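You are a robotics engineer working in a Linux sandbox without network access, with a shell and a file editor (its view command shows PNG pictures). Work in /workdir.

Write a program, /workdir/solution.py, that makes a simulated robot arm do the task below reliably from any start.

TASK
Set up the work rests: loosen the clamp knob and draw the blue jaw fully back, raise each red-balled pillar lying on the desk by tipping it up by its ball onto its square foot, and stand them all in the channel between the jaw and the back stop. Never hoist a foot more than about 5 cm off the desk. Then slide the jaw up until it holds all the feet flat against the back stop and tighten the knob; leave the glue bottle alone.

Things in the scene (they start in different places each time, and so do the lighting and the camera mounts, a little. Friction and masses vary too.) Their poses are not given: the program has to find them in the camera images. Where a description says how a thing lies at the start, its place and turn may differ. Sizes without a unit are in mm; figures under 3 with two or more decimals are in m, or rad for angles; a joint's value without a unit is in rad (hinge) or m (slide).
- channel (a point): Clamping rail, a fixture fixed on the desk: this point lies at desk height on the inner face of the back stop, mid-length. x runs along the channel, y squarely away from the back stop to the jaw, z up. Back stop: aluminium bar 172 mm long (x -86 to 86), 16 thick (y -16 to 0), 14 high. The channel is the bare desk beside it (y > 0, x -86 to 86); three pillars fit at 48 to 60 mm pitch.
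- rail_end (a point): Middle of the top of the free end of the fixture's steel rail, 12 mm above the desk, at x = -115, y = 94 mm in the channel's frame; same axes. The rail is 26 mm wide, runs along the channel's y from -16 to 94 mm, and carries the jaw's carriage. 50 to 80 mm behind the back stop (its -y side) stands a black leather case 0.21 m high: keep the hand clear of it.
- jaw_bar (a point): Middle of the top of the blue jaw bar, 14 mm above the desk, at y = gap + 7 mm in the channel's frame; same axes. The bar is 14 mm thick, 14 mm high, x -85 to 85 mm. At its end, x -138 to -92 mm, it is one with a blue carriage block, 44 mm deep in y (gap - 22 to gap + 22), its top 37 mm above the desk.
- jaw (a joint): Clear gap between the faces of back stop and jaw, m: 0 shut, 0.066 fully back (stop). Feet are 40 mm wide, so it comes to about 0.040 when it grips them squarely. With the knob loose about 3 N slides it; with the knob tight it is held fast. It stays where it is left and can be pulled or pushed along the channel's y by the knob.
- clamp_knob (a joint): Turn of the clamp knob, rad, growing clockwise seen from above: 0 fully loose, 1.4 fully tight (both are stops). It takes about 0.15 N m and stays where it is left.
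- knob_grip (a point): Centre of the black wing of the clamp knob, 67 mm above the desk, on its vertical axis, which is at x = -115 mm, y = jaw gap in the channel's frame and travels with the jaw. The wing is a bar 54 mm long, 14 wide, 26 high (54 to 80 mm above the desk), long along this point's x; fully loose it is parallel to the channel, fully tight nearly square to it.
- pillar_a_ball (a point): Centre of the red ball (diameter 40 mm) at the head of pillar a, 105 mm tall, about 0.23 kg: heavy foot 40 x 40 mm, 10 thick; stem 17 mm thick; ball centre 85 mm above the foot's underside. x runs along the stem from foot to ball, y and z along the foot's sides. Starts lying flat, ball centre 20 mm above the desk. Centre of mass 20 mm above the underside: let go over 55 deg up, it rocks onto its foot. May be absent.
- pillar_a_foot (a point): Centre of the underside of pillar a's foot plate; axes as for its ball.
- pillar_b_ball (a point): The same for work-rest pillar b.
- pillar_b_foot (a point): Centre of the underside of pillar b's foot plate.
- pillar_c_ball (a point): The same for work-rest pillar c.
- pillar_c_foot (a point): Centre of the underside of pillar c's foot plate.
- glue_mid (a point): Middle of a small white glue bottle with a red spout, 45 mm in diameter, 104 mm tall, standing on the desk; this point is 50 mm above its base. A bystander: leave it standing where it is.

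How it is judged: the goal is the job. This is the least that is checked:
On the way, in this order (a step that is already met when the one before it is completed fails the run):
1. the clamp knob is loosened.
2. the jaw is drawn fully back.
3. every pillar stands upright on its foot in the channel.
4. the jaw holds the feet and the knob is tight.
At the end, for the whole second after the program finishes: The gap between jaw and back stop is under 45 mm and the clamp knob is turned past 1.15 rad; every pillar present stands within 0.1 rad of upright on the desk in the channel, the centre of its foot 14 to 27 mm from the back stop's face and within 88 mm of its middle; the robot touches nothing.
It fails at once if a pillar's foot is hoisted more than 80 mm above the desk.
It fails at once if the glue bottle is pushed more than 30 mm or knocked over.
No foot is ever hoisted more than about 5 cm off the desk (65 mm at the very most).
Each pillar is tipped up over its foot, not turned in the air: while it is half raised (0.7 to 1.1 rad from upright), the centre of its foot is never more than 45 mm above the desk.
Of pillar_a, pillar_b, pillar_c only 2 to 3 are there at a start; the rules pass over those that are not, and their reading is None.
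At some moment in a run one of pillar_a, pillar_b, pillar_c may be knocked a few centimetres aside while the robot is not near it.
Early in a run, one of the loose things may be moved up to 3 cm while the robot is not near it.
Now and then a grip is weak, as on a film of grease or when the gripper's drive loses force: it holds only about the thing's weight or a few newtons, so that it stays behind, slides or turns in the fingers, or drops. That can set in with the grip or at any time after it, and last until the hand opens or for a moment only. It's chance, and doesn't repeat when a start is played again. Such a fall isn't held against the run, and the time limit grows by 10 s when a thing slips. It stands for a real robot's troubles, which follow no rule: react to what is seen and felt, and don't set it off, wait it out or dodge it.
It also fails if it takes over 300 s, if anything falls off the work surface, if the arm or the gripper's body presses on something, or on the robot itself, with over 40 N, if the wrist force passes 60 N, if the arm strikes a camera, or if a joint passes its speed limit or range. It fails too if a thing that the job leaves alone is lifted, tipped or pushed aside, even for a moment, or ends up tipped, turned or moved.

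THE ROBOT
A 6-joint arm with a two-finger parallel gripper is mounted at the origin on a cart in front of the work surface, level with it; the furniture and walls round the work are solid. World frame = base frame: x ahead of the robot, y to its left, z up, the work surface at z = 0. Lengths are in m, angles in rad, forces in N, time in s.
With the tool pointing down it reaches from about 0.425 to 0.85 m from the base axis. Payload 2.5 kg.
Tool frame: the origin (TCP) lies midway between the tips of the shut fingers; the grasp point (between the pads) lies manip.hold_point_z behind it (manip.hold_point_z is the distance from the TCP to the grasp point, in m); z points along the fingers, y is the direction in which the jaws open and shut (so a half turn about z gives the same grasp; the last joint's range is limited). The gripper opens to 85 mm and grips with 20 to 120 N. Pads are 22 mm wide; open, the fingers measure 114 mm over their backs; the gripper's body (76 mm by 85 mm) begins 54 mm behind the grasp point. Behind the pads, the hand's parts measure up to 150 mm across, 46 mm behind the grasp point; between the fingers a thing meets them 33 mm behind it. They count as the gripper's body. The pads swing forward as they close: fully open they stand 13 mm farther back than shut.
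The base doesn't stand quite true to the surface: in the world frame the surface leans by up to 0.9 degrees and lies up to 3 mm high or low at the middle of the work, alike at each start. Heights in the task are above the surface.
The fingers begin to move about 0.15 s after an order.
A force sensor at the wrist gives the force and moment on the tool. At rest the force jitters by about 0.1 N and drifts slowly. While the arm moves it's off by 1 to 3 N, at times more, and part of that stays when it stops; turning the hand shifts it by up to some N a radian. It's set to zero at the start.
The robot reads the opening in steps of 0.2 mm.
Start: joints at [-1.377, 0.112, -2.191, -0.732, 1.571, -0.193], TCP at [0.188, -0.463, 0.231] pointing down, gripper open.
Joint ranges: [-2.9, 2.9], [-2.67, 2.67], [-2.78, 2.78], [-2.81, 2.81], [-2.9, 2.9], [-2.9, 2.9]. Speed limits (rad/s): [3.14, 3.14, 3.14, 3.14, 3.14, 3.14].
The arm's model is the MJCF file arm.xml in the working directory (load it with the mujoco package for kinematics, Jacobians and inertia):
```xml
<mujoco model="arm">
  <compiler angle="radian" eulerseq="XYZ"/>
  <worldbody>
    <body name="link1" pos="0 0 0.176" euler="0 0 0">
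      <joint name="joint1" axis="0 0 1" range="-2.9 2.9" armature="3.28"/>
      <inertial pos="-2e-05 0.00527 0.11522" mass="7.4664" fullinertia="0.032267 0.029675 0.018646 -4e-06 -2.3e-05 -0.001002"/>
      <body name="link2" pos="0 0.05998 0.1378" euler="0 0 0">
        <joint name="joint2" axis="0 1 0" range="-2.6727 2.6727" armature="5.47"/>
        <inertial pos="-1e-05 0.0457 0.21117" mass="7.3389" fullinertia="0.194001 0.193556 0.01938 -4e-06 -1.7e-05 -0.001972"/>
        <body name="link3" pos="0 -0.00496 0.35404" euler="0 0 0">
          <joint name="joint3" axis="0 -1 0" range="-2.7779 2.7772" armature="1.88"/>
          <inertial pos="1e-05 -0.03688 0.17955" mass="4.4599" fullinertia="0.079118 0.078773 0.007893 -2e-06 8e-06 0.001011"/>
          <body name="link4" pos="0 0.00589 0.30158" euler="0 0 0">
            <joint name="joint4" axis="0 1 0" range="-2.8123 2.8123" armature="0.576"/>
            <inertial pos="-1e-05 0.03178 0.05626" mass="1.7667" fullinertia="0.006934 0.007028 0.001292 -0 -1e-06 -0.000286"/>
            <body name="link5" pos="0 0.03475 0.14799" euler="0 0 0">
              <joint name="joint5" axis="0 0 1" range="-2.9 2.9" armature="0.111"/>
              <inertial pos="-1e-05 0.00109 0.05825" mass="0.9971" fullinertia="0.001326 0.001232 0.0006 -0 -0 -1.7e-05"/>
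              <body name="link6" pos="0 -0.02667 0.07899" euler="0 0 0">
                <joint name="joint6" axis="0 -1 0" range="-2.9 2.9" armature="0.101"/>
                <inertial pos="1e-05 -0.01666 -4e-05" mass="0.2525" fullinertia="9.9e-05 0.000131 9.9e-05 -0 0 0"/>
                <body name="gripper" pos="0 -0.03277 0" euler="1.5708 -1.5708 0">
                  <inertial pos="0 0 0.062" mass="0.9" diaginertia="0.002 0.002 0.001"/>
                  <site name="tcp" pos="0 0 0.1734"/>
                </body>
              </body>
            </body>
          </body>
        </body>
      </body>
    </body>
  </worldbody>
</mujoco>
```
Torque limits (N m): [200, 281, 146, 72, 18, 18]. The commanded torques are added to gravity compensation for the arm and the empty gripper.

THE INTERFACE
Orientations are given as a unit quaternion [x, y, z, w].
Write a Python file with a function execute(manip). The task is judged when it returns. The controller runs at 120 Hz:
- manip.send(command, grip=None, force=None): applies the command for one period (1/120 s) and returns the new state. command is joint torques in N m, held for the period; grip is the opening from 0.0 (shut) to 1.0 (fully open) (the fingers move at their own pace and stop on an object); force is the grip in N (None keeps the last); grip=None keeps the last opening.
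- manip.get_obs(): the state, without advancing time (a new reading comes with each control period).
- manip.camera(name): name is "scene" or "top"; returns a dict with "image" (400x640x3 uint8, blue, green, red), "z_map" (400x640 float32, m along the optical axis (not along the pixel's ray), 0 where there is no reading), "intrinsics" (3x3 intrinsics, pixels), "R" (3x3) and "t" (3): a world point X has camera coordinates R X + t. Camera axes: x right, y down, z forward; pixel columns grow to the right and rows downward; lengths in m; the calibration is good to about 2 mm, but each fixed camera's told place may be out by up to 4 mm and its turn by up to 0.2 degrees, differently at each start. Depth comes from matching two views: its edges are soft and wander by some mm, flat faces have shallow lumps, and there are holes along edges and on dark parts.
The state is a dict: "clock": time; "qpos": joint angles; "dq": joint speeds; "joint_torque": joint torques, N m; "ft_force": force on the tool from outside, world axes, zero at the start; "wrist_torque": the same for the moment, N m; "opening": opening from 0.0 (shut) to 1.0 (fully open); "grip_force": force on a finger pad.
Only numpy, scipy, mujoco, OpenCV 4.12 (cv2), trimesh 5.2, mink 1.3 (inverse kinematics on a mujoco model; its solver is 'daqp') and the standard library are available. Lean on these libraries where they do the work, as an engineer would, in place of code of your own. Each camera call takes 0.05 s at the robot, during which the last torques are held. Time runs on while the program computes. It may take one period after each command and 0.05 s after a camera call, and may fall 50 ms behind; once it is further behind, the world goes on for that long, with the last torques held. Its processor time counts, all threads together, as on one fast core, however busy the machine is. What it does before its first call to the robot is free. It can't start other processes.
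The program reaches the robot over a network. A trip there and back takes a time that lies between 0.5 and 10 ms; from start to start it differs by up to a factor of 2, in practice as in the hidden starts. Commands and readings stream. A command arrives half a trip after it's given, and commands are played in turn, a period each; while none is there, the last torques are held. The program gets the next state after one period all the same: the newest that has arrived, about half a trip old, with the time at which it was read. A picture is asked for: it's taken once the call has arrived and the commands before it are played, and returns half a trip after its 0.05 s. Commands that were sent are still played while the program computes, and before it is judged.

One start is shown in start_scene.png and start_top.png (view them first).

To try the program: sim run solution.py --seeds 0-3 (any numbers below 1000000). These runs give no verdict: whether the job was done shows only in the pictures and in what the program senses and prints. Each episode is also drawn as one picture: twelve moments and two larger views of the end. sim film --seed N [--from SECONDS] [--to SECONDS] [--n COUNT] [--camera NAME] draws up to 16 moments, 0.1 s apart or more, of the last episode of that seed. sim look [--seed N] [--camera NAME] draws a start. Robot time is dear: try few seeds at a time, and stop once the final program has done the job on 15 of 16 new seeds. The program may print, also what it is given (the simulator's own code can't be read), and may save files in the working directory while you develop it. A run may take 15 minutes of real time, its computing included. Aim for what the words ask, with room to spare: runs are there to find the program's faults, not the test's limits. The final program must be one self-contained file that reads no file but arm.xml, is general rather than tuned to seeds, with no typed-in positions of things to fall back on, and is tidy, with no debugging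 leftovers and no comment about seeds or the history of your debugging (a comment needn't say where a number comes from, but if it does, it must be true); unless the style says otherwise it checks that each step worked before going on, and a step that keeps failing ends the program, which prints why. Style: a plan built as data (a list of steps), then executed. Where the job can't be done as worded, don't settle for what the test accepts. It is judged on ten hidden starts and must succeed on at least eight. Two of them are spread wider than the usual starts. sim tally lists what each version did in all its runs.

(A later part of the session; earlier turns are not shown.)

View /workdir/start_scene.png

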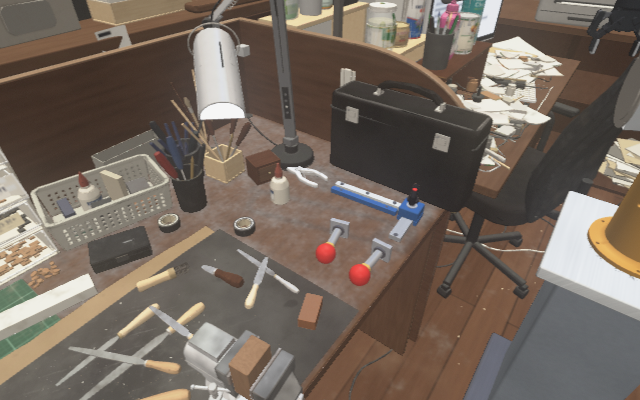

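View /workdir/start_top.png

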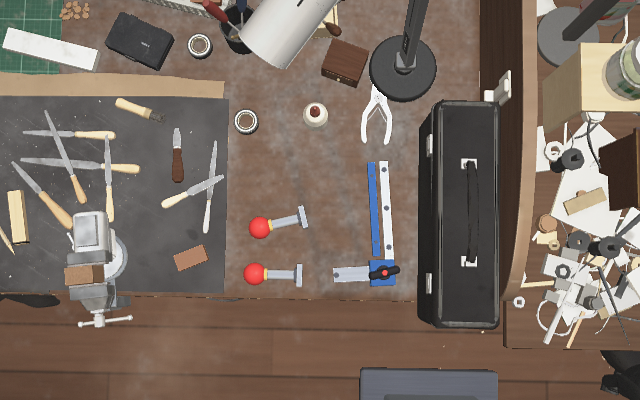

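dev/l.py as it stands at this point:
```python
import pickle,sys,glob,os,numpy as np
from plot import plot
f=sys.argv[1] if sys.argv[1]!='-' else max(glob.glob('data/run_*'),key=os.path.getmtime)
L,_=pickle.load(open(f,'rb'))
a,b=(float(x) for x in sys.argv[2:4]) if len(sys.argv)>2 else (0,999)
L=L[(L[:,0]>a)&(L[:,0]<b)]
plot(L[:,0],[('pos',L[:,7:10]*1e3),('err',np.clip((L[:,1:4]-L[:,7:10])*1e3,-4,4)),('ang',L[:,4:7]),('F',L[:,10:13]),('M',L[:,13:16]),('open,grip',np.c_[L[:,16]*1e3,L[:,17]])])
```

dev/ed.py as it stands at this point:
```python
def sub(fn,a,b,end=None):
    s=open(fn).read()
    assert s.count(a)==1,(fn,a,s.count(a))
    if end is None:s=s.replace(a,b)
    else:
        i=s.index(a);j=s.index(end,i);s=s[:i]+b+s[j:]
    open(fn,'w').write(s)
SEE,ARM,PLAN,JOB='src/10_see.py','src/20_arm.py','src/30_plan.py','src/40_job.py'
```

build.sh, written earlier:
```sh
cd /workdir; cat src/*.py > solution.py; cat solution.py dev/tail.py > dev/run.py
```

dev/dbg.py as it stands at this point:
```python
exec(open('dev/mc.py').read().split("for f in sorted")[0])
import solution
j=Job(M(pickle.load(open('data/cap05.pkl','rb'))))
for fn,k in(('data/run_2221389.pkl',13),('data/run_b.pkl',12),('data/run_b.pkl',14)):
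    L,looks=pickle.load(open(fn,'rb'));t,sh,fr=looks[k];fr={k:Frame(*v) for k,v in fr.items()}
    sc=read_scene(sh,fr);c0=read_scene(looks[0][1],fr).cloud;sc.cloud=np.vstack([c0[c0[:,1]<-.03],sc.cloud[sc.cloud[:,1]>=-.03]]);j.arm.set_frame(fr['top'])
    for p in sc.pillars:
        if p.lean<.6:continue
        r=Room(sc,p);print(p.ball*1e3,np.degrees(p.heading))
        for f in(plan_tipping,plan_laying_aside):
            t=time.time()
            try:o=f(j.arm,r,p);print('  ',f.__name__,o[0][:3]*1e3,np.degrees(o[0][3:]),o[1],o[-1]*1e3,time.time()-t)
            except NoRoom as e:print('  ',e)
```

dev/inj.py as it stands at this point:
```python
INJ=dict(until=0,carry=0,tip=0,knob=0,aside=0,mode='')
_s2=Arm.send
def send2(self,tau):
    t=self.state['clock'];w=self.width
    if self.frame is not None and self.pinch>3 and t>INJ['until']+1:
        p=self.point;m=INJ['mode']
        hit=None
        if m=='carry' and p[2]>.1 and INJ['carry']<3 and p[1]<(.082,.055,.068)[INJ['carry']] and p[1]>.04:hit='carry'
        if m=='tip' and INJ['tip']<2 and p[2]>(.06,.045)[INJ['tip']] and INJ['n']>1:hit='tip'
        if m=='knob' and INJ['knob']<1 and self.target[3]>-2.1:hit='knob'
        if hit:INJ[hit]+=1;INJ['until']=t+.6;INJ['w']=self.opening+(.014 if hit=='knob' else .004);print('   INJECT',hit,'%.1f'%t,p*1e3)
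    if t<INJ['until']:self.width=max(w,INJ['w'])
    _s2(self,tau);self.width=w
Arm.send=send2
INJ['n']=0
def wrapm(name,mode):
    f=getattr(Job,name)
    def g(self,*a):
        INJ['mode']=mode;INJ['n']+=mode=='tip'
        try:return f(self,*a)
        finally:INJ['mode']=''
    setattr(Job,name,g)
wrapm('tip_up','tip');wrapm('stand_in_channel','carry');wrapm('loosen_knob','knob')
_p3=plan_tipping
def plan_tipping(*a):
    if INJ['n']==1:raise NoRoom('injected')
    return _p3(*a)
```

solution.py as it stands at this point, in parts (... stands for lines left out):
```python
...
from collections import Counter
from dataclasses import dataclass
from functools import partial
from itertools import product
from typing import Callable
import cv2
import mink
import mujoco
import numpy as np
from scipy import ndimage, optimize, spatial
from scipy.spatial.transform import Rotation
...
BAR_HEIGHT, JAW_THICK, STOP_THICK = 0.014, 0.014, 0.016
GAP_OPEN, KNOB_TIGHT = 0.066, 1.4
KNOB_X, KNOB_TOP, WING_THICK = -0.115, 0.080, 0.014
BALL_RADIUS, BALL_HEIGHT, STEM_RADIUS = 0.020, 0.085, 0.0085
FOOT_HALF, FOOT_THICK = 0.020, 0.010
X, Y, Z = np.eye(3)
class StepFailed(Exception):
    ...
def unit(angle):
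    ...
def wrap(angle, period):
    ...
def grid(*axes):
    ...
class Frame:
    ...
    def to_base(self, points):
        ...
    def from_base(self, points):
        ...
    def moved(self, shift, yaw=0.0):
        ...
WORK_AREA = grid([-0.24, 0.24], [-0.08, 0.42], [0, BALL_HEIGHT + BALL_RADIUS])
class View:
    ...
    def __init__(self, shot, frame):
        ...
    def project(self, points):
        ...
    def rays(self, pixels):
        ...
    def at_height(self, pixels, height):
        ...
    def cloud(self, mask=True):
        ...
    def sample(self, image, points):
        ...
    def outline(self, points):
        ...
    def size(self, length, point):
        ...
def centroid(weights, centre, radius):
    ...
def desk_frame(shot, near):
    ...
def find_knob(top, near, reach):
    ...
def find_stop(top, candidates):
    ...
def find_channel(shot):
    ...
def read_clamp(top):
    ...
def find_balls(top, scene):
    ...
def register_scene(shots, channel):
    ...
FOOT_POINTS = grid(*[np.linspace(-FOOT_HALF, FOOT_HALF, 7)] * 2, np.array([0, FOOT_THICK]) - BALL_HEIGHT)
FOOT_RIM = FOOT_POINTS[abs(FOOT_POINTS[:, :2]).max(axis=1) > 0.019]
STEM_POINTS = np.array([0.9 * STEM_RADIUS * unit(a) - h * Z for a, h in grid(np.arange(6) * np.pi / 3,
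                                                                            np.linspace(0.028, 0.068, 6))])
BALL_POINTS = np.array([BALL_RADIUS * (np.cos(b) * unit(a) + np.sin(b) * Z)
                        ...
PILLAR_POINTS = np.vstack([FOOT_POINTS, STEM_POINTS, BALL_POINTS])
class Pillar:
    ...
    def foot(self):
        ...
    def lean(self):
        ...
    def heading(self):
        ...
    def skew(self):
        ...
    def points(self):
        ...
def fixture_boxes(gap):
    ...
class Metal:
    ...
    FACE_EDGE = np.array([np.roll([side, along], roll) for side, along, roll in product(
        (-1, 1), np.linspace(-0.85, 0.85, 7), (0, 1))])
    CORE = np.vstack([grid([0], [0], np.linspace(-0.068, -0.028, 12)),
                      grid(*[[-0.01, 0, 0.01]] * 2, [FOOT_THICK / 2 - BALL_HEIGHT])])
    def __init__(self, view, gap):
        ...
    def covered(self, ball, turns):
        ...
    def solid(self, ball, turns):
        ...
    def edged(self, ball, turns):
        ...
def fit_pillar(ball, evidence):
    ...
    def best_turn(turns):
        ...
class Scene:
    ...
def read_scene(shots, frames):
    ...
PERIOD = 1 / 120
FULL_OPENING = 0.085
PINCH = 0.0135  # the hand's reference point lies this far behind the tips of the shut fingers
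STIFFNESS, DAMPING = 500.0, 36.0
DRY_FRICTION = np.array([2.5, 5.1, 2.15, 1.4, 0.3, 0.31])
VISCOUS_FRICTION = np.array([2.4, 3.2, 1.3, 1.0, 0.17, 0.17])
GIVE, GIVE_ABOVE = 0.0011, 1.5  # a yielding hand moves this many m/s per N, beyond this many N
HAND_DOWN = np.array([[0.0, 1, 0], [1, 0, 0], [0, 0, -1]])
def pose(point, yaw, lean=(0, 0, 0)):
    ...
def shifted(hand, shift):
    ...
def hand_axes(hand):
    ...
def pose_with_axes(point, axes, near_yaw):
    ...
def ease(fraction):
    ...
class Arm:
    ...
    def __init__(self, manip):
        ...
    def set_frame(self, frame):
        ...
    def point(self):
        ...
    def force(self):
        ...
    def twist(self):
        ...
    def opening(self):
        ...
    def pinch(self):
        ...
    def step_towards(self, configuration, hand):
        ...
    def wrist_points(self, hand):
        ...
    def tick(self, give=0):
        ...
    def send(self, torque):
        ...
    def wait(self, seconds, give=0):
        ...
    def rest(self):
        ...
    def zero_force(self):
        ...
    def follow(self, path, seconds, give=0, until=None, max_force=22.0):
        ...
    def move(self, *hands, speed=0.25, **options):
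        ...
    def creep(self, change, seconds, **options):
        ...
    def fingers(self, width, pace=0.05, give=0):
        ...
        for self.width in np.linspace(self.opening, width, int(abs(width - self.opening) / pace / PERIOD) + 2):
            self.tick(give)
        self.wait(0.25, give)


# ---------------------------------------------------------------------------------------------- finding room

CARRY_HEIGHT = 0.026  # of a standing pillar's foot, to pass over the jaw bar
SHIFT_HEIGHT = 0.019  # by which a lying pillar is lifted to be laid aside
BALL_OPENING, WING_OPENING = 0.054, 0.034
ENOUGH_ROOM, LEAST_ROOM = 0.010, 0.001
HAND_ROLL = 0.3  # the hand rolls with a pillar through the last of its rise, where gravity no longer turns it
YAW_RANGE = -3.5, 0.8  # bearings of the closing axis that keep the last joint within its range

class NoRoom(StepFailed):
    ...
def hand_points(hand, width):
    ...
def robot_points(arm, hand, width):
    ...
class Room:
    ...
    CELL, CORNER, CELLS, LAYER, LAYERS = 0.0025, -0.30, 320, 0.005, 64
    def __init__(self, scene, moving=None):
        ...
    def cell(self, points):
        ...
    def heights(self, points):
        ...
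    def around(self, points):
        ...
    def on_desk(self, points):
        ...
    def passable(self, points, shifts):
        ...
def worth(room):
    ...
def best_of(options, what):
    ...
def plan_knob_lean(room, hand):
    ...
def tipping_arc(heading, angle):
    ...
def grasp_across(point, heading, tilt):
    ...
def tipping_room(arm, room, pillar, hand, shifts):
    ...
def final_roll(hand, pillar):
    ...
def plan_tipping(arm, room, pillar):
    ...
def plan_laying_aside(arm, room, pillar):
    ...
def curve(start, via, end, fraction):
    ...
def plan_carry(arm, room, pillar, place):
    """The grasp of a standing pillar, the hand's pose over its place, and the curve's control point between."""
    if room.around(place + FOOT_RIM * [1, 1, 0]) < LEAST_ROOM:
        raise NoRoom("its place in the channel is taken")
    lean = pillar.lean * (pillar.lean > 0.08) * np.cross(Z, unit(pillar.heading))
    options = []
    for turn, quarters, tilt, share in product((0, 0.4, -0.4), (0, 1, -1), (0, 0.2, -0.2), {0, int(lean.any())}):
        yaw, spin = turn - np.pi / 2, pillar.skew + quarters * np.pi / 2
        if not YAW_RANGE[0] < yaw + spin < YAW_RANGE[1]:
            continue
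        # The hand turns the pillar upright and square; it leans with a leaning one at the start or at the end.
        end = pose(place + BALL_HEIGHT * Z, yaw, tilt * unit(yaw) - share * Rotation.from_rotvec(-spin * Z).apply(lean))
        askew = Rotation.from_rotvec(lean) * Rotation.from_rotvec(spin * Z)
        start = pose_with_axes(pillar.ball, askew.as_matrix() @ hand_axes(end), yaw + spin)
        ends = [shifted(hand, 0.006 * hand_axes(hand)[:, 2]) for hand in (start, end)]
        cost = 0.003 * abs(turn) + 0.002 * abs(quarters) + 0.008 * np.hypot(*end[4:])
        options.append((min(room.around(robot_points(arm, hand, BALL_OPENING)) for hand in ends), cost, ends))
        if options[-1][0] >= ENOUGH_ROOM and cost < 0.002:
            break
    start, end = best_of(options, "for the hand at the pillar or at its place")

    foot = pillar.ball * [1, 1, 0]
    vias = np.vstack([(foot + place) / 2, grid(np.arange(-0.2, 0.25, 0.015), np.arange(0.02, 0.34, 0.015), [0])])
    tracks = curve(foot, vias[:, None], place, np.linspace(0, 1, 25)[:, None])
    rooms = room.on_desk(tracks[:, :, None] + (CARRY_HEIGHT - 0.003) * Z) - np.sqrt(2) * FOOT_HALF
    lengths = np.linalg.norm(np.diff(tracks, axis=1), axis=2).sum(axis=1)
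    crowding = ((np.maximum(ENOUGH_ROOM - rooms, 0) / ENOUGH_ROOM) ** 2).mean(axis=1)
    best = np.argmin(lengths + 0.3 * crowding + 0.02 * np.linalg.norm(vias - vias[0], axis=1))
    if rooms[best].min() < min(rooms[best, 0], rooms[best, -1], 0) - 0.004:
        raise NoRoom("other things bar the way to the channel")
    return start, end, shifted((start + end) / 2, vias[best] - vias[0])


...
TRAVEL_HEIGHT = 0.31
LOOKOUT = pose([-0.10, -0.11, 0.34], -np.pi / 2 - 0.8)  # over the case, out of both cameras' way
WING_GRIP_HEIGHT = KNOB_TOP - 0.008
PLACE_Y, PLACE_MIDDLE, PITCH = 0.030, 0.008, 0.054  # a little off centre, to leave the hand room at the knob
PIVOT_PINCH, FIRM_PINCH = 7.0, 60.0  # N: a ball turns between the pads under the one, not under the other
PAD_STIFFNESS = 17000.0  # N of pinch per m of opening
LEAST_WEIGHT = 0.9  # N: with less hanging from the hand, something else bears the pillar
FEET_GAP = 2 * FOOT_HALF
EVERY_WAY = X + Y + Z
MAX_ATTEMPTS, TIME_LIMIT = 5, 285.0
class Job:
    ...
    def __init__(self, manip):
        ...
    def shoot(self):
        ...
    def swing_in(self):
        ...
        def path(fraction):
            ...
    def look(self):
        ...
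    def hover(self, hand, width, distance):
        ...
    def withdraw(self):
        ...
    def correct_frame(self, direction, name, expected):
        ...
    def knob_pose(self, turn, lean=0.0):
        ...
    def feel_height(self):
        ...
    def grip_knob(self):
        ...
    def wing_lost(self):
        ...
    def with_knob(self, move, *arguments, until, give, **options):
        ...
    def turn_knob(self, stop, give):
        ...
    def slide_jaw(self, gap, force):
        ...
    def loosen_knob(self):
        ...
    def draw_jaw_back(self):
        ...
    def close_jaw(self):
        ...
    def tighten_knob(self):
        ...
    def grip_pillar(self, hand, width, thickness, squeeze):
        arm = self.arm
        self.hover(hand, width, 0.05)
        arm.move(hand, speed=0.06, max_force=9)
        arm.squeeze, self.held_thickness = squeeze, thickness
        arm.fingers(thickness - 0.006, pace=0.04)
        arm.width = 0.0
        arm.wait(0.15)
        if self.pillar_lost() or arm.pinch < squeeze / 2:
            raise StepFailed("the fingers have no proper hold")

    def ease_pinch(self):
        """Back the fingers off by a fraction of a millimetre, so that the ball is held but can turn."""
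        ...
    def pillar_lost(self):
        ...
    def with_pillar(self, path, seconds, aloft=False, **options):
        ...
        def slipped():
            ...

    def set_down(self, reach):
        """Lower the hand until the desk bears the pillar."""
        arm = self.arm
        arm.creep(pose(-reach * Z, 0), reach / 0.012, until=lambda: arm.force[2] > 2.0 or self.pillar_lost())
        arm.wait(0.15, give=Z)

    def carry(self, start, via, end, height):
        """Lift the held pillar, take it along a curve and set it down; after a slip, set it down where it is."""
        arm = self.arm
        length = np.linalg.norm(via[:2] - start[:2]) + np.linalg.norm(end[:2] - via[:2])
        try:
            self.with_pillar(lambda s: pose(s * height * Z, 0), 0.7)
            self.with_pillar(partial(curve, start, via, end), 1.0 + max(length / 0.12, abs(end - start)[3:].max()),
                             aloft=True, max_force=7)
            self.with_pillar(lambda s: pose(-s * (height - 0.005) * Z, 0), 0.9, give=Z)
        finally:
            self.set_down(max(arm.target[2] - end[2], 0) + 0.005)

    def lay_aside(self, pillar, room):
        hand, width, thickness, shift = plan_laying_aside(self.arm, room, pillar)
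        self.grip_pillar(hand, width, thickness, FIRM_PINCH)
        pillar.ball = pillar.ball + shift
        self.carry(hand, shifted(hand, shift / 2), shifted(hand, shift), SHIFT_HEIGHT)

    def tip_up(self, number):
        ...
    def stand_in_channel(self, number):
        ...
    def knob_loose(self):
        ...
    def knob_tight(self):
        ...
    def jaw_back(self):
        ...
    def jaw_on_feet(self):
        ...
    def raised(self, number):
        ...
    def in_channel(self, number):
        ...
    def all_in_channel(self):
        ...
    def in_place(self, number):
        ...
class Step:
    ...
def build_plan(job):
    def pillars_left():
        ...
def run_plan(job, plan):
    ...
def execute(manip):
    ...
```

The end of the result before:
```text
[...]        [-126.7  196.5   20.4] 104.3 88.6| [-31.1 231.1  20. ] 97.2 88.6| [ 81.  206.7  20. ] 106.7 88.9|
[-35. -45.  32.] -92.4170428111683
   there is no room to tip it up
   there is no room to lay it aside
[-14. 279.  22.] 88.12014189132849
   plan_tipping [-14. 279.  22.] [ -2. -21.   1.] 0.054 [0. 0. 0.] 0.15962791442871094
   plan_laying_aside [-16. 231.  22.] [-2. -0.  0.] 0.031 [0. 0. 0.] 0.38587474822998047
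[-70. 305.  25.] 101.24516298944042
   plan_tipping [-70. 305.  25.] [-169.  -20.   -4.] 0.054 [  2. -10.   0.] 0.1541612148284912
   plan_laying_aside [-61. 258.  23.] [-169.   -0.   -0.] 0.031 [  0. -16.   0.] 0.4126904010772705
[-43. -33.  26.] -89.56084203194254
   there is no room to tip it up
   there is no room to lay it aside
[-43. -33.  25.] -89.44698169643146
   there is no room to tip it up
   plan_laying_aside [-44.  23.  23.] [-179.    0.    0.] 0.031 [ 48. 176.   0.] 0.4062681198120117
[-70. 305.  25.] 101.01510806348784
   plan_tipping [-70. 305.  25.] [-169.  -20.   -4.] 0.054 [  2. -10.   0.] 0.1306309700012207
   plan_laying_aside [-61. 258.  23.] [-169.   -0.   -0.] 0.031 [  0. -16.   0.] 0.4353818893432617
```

```bash
cd /workdir; cat >> dev/dbg.py <<'E'
print('---')
_b=solution.best_of
def b(o,w):
    o=list(o);r=max(o,key=lambda x:worth(x[0])-x[1]);print(w,len(o),r[0]);solution.last=r[2] if 'fingers' in w else solution.last;return _b(o,w)
solution.best_of=b
for fn,k in(('data/run_2221389.pkl',13),('data/run_b.pkl',12)):
    L,looks=pickle.load(open(fn,'rb'));t,sh,fr=looks[k];fr={k:Frame(*v) for k,v in fr.items()}
    sc=read_scene(sh,fr);c0=read_scene(looks[0][1],fr).cloud;sc.cloud=np.vstack([c0[c0[:,1]<-.03],sc.cloud[sc.cloud[:,1]>=-.03]]);j.arm.set_frame(fr['top'])
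    p=min(sc.pillars,key=lambda p:p.ball[1]);r=Room(sc,p)
    try:plan_laying_aside(j.arm,r,p)
    except NoRoom:pass
    h,w,th=solution.last;print(h*1e3,w)
    for y in(0,.01,.02,.04,.08,.12,.16):
        s=np.array([0,y,SHIFT_HEIGHT]);print(y,[round(1e3*r.around(P+s),1) for P in(p.points,hand_points(h,th),j.arm.wrist_points(h))])
    print(tipping_room(j.arm,r,p,grasp_across(p.ball,p.heading,.3),np.array([[x,y,0] for x in(0,.06) for y in(.16,.19,.22)]))*1e3)
E
python dev/dbg.py 0 0 | sed -n '/---/,$p'
```

```text
---
for the fingers at its ball, stem or foot 50 0.0083
to lay it aside 31 -0.0068624998
[-31.  34.  34. -42. 300. -13.] 0.054
0 [np.float32(13.1), np.float32(19.6), np.float32(18.9)]
0.01 [np.float32(22.6), np.float32(11.4), np.float32(15.5)]
0.02 [np.float32(32.2), np.float32(8.3), np.float32(15.5)]
0.04 [np.float32(32.2), np.float32(8.3), np.float32(15.5)]
0.08 [np.float32(39.4), np.float32(16.5), np.float32(22.6)]
0.12 [np.float32(29.8), np.float32(44.1), np.float32(26.8)]
0.16 [np.float32(-1.2), np.float32(5.9), np.float32(53.1)]
[-6. -6. -6.  1.  1. -1.]
for the fingers at its ball, stem or foot 50 0.0106875
to lay it aside 15 -0.00925
[  -44.    22.    23. -3134.     0.     0.] 0.031
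0 [np.float32(10.4), np.float32(21.3), np.float32(27.4)]
0.01 [np.float32(15.9), np.float32(11.7), np.float32(25.7)]
0.02 [np.float32(20.2), np.float32(2.2), np.float32(22.6)]
0.04 [np.float32(23.3), np.float32(1.1), np.float32(25.0)]
0.08 [np.float32(25.7), np.float32(1.1), np.float32(22.6)]
0.12 [np.float32(25.7), np.float32(1.1), np.float32(38.8)]
0.16 [np.float32(5.9), np.float32(23.7), np.float32(76.4)]
[-6. -6. -6. -6. -6.  2.]
```

```bash
cd /workdir; sim film --seed 1 --from 125.3 --to 128.3 --n 16 --camera scene; python dev/l.py data/run_2221389.pkl 122 127.5
```

View /workdir/data/m.png

```text
picture: /workdir/pics/part_2_1.png
```

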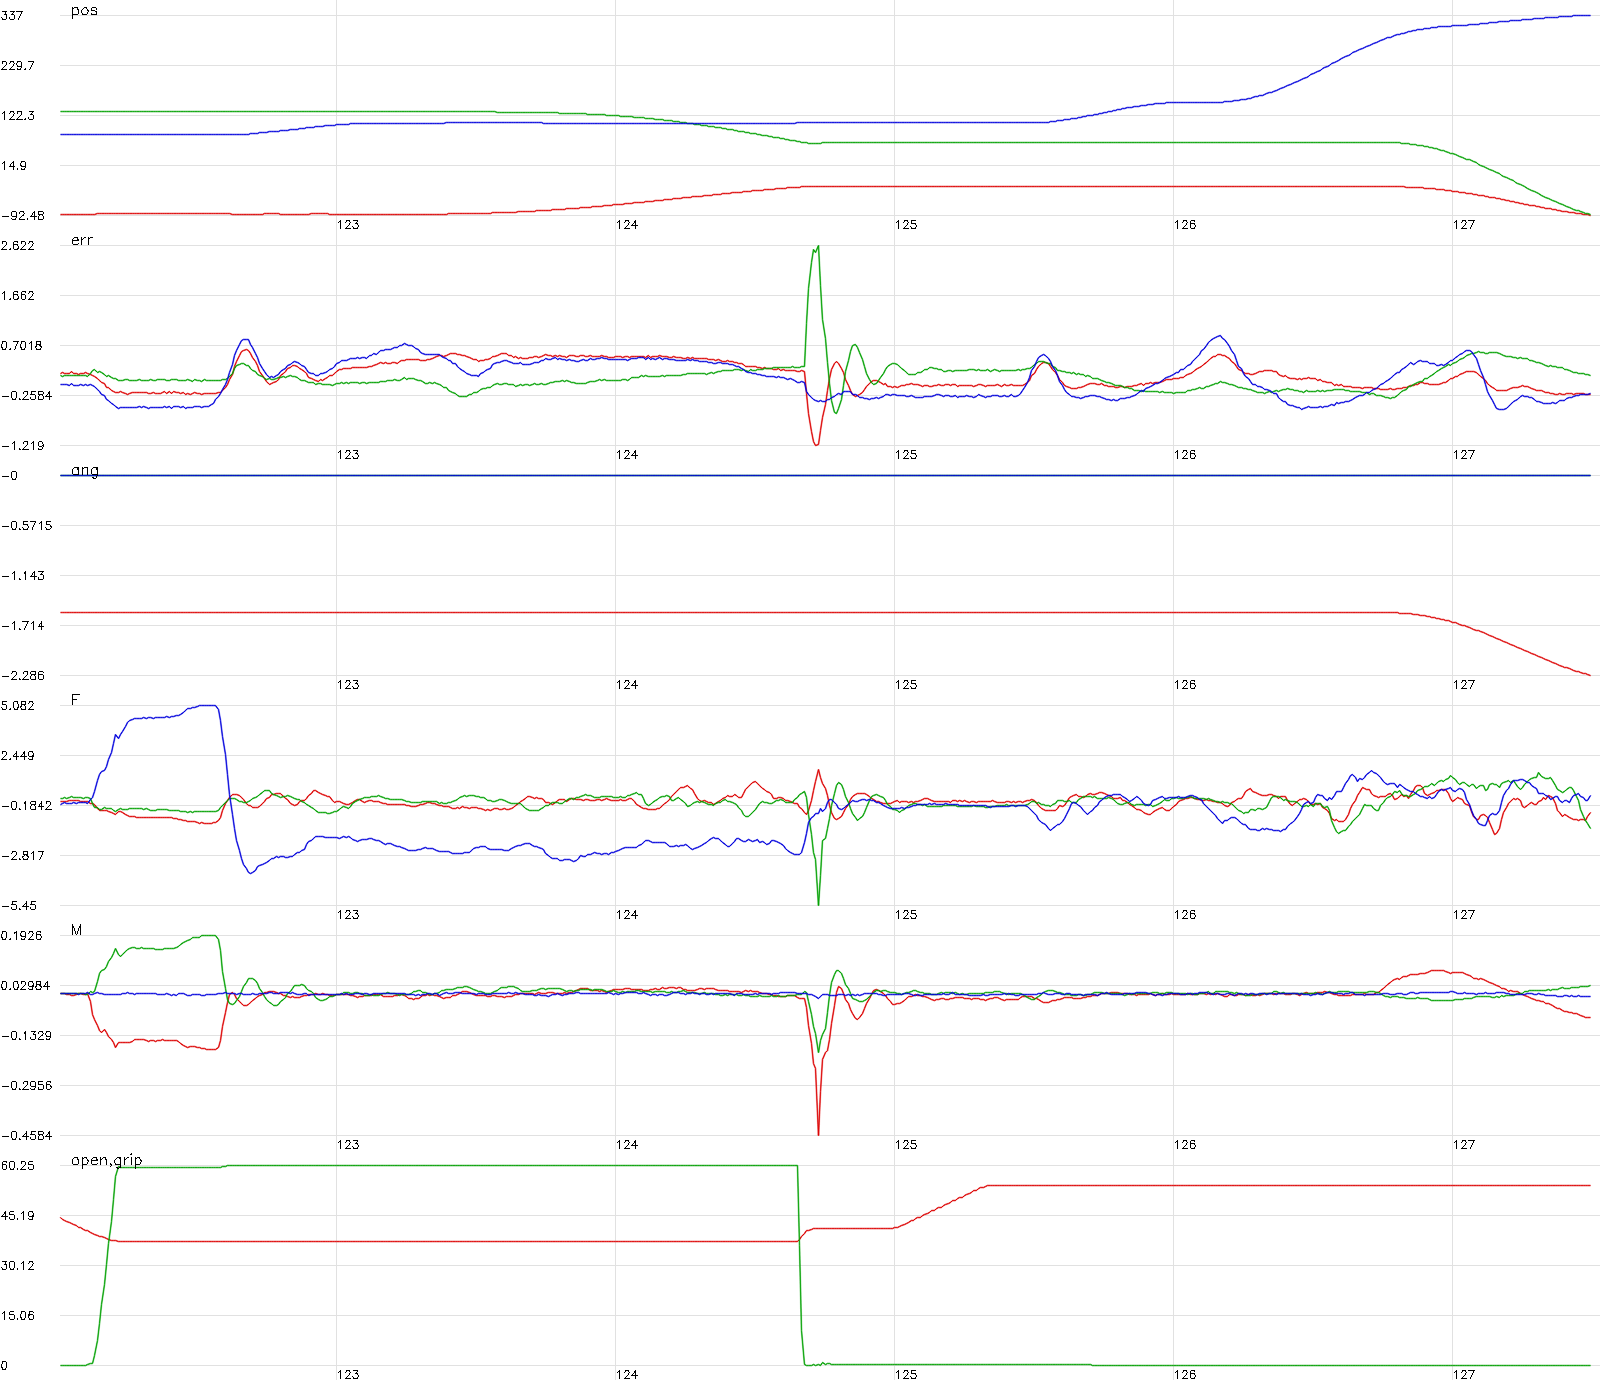

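```bash
cd /workdir; cat > dev/e5.py <<'E'
from ed import *
sub(PLAN,"CARRY_HEIGHT = 0.026  # of a standing pillar's foot, to pass over the jaw bar","CARRY_HEIGHT = 0.021  # of a standing pillar's foot, to pass over the jaw bar\nCARRY_DEPTH = 0.012  # a carried ball sits so deep in the fingers that they still enclose it if it slips")
sub(PLAN,"shifted(hand, 0.006 * hand_axes","shifted(hand, CARRY_DEPTH * hand_axes")
sub(JOB,"        arm.squeeze, self.held_thickness = squeeze, thickness\n        arm.fingers(thickness - 0.006, pace=0.04)\n        arm.width = 0.0\n        arm.wait(0.15)\n        if self.pillar_lost() or arm.pinch < squeeze / 2:",
'''        arm.squeeze, self.held_thickness = squeeze, thickness
        self.close_on_pillar()

    def close_on_pillar(self):
        arm = self.arm
        arm.fingers(self.held_thickness - 0.006, pace=0.04)
        arm.width = 0.0
        arm.wait(0.15)
        if self.pillar_lost() or arm.pinch < arm.squeeze / 2:''')
sub(JOB,"    def carry(self",'''    def over_jaw(self, hand):
        return abs(hand[1] - self.scene.gap - JAW_THICK / 2) < 0.033 and hand[0] < 0.11 and hand[2] > 0.06

    def take_off_jaw(self, track, reached):
        """Let go on the jaw bar, a pillar would topple: grip its ball anew and take it to the safer end of its track."""
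        arm, goal = self.arm, float(self.over_jaw(track(0.0)))
        arm.fingers(2 * BALL_RADIUS + 0.004)
        arm.move(shifted(arm.target, -0.009 * Z), give=Z)
        self.close_on_pillar()
        self.with_pillar(lambda s: pose(s * CARRY_HEIGHT * Z, 0), 0.7)
        self.with_pillar(lambda s: track(reached + s * (goal - reached)), 1.8, max_force=9)

    def carry(self, start, via, end, height):
        """Lift the held pillar, take it along a curve and set it down; after a slip, set it down at once."""
        arm, track = self.arm, partial(curve, start, via, end)
        length = np.linalg.norm(via[:2] - start[:2]) + np.linalg.norm(end[:2] - via[:2])
        try:
            self.with_pillar(lambda s: pose(s * height * Z, 0), 0.7)
            self.with_pillar(track, 1.0 + max(length / 0.12, abs(end - start)[3:].max()), aloft=True, max_force=7)
            self.with_pillar(lambda s: pose(-s * (height - 0.005) * Z, 0), 0.8, give=Z)
        except StepFailed:
            if self.over_jaw(arm.target):
                reached = min(np.linspace(0, 1, 101), key=lambda s: np.linalg.norm((track(s) - arm.target)[:2]))
                self.take_off_jaw(track, reached)
            raise
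        finally:
            self.set_down(max(arm.target[2] - end[2], 0) + 0.005)

''',"    def lay_aside")
sub('dev/inj.py',"p[2]>.1 and","p[2]>.09 and")
sub('dev/inj.py',"(.082,.055,.068)[INJ['carry']]","(.078,.1,.068)[INJ['carry']]")
sub('dev/inj.py',"INJ['until']=t+.6","INJ['until']=t+(.6 if hit!='carry' else .25)")
sub('dev/inj.py',"t>INJ['until']+1:","t>INJ['until']+7:")
sub('dev/inj.py',"INJ['tip']<2","INJ['tip']<0");sub('dev/inj.py',"INJ['knob']<1","INJ['knob']<0")
sub('dev/inj.py',"if INJ['n']==1:","if INJ['n']==-1:")
E
PYTHONPATH=dev python dev/e5.py; sh build.sh; cat dev/run.py dev/inj.py > dev/x.py; sim run dev/x.py --seeds 1,3
```

```text
seed 1: ran (138.98 s, 3.13 s of it while the program computed)
  peaks (forces smoothed over 0.04 s; joint_speed as a share of its limit): {'wrist_N': 20.11, 'joint_speed': 0.62}
  printed:
       see gap 13.6 knob 1.36 [ 15.6 168.3  20. ] h94 l89 s4| [-53.1 161.1  20.2] h92 l89 s2|
       see gap 13.6 knob 1.36 [ 15.6 168.3  20. ] h94 l89 s4| [-53.1 161.1  20.2] h92 l89 s2|
      3.9 s  loosen the knob
       felt top of the knob 3.7
       felt side of the wing 0.3
     13.7 s  draw the jaw back
       slid to 64.9
       felt jaw fully back -1.1
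       see gap 66.4 knob 0.00 [ 15.6 168.3  20. ] h94 l89 s4| [-51.4 165.6  20.2] h90 l88 s0|
     20.6 s  tip up pillar 1
       room 8.0 cost 0.2 for the fingers round the ball
       tip lean [-176.   -20.6   -1.4] drag [-4.2 59.9  0. ]
       see gap 66.4 knob 0.00 [ 19.4 112.3  84.8] h0 l0 s3| [-51.4 165.6  20.2] h90 l88 s0|
     33.7 s  stand pillar 1 in the channel
       INJECT carry 39.8 [25.4 77.9 93.2]
       see gap 66.4 knob 0.00 [-13.6 172.1  84.5] h2 l0 s2| [-51.6 165.6  20.3] h90 l88 s0|
             failed: the pillar slipped in the fingers
     50.3 s  tip up pillar 2
       room -1.2 cost 0.2 for the fingers round the ball
       room 1.1 cost -5.2 for the fingers at its ball, stem or foot
       room -9.2 cost 0.0 to lay it aside
       see gap 66.4 knob 0.00 [-13.6 172.1  84.5] h1 l0 s2| [-51.6 165.6  20.3] h90 l88 s0|
             failed: there is no room to lay it aside
     51.0 s  stand pillar 1 in the channel
       INJECT carry 57.4 [19.9 99.9 93. ]
       see gap 66.3 knob 0.00 [-12.7 170.   84.4] h58 l1 s-2| [-53.4 166.   20. ] h91 l89 s1|
             failed: the pillar slipped in the fingers
     68.0 s  tip up pillar 2
       room -1.2 cost 0.2 for the fingers round the ball
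       room -1.2 cost -6.4 for the fingers at its ball, stem or foot
       see gap 66.3 knob 0.00 [-12.7 170.   84.4] h78 l1 s-3| [-53.4 166.   20. ] h91 l89 s1|
             failed: there is no room for the fingers at its ball, stem or foot
     68.5 s  stand pillar 1 in the channel
       INJECT carry 75.0 [22.5 67.3 92.9]
       see gap 66.3 knob 0.00 [-10.5 173.2  84.4] h95 l1 s5| [-53.3 166.   20. ] h91 l89 s1|
             failed: the pillar slipped in the fingers
     85.6 s  tip up pillar 2
       room -1.2 cost 0.2 for the fingers round the ball
       room 4.6 cost -5.2 for the fingers at its ball, stem or foot
       room -9.2 cost 0.0 to lay it aside
       see gap 66.3 knob 0.00 [-10.4 173.2  84.4] h95 l1 s5| [-53.3 166.   20. ] h91 l89 s1|
             failed: there is no room to lay it aside
     86.3 s  stand pillar 1 in the channel
       see gap 66.3 knob 0.00 [34.7 30.2 86.2] h-178 l0 s1| [-53.3 166.   20. ] h92 l89 s2|
     98.5 s  tip up pillar 2
       tip lean [-178.5  -20.6   -0.5] drag [-1.6 60.   0. ]
       see gap 66.3 knob 0.00 [34.7 30.2 86.2] h-178 l0 s1| [-51.4 111.7  84.8] h93 l0 s3|
    111.6 s  stand pillar 2 in the channel
       see gap 66.3 knob 0.00 [34.7 30.2 86.2] h-178 l0 s1| [-19.3  30.1  86.1] h-48 l0 s-2|
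    123.1 s  slide the jaw up to the feet
       slid to 39.3
    131.3 s  tighten the knob
       see gap 40.3 knob 1.41 [34.6 20.4 86.4] h-0 l0 s-1| [-19.1  20.4  86.3] h-2 l0 s-0|
    Done: 2 pillars clamped, gap 40.3 mm, knob at 1.41 rad.
    log /workdir/data/run_2226789.pkl
seed 3: ran (185.52 s, 3.74 s of it while the program computed)
  peaks (forces smoothed over 0.04 s; joint_speed as a share of its limit): {'wrist_N': 20.4, 'joint_speed': 0.63}
  printed:
       see gap 8.4 knob 1.35 [ 47.1 204.6  20. ] h73 l89 s-17| [-46.7 236.7  20. ] h101 l89 s11| [-115.2  232.1   20.3] h90 l88 s-0|
       see gap 8.4 knob 1.35 [ 47.1 204.6  20. ] h73 l89 s-17| [-46.7 236.7  20. ] h101 l89 s11| [-115.2  232.1   20.3] h90 l88 s-0|
      3.9 s  loosen the knob
       room 13.1 cost 2.8 between the knob and the case
       felt top of the knob -2.1
       felt side of the wing -0.4
     14.7 s  draw the jaw back
       slid to 66.7
       felt jaw fully back 0.7
       see gap 66.0 knob 0.00 [ 47.2 204.6  20. ] h73 l89 s-17| [-46.7 236.7  20. ] h101 l89 s11| [-115.2  232.1   20.3] h90 l88 s-0|
     22.0 s  tip up pillar 1
       tip lean [-17.5 -19.7   6.2] drag [ 6.  19.1  0. ]
       see gap 66.0 knob 0.00 [ 19.8 117.5  84.4] h0 l0 s-16| [-46.7 236.7  20. ] h101 l89 s11| [-115.2  232.1   20.3] h90 l88 s-0|
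     35.8 s  stand pillar 1 in the channel
       see gap 66.0 knob 0.00 [ 19.8 117.5  84.4] h0 l0 s-16| [-70.2 305.1  25.2] h101 l85 s11| [-115.2  232.1   20.3] h90 l88 s-0|
             failed: a pillar has moved since it was seen
     41.0 s  tip up pillar 2
       tip lean [ -0.4 -20.6   0.2] drag [ 1.9 -9.8  0. ]
       see gap 66.0 knob 0.00 [ 19.9 117.5  82.6] h130 l1 s-16| [-27.9 145.3  86. ] h-62 l1 s34| [-115.2  232.1   20.3] h90 l88 s-0|
     55.1 s  stand pillar 2 in the channel
       INJECT carry 63.5 [-28.8  77.7  93.6]
       see gap 66.0 knob 0.00 [ 20.  117.5  82.2] h99 l1 s-21| [-27.1 144.1  86.3] h-64 l1 s35| [-115.2  232.1   20.3] h90 l88 s-0|
             failed: the pillar slipped in the fingers
     75.7 s  tip up pillar 3
       tip lean [-180.   -20.6   -0. ] drag [-0. 10.  0.]
       see gap 66.0 knob 0.00 [ 20.  117.5  82.2] h99 l1 s-21| [-27.1 144.1  86.5] h-74 l2 s36| [-115.9  123.9   85.2] h-162 l1 s-1|
     88.3 s  stand pillar 3 in the channel
       see gap 66.0 knob 0.00 [ 20.  117.5  82.2] h99 l1 s-21| [-27.1 144.1  86.5] h-74 l2 s36| [-115.5  124.3   85.3] h-93 l0 s-2|
             failed: the fingers have no proper hold
     96.4 s  stand pillar 1 in the channel
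       INJECT carry 102.4 [28.8 99.5 91.5]
       see gap 66.0 knob 0.00 [ 20.7 115.5  82.7] h116 l1 s-19| [-27.1 144.1  86.3] h-64 l1 s35| [-115.5  124.3   85.3] h-93 l0 s-2|
             failed: the pillar slipped in the fingers
    112.8 s  stand pillar 2 in the channel
       INJECT carry 121.3 [-22.2  67.8  94.3]
       see gap 66.0 knob 0.00 [ 20.6 115.5  83.4] h71 l1 s-20| [-28.4 144.1  85.7] h-79 l1 s43| [-115.5  124.3   85.2] h-93 l0 s-2|
             failed: the pillar slipped in the fingers
    133.4 s  stand pillar 3 in the channel
       see gap 66.0 knob 0.00 [ 20.6 115.5  83.5] h71 l1 s-20| [-28.4 144.1  85.7] h-79 l1 s43| [-45.7  29.8  84.8] h0 l0 s2|
    145.6 s  stand pillar 1 in the channel
       see gap 66.0 knob 0.00 [62.  30.2 84.9] h-88 l0 s2| [-28.3 144.1  84.6] h-76 l1 s43| [-45.7  29.8  84.8] h0 l0 s2|
    157.4 s  stand pillar 2 in the channel
       see gap 66.0 knob 0.00 [62.  30.2 84.9] h-86 l0 s2| [ 7.9 29.9 84.5] h-179 l0 s1| [-45.8  29.8  84.8] h0 l0 s1|
    169.5 s  slide the jaw up to the feet
       slid to 39.6
    177.9 s  tighten the knob
       see gap 39.9 knob 1.41 [61.9 20.3 84.9] h-90 l0 s1| [ 7.8 20.3 84.8] h179 l0 s-1| [-45.8  20.2  85.1] h0 l0 s-3|
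    Done: 3 pillars clamped, gap 39.9 mm, knob at 1.41 rad.
    log /workdir/data/run_2227503.pkl
seed 1 drawn, picture: /workdir/pics/film_25_1.png
seed 3 drawn, picture: /workdir/pics/film_25_3.png
2 run
```

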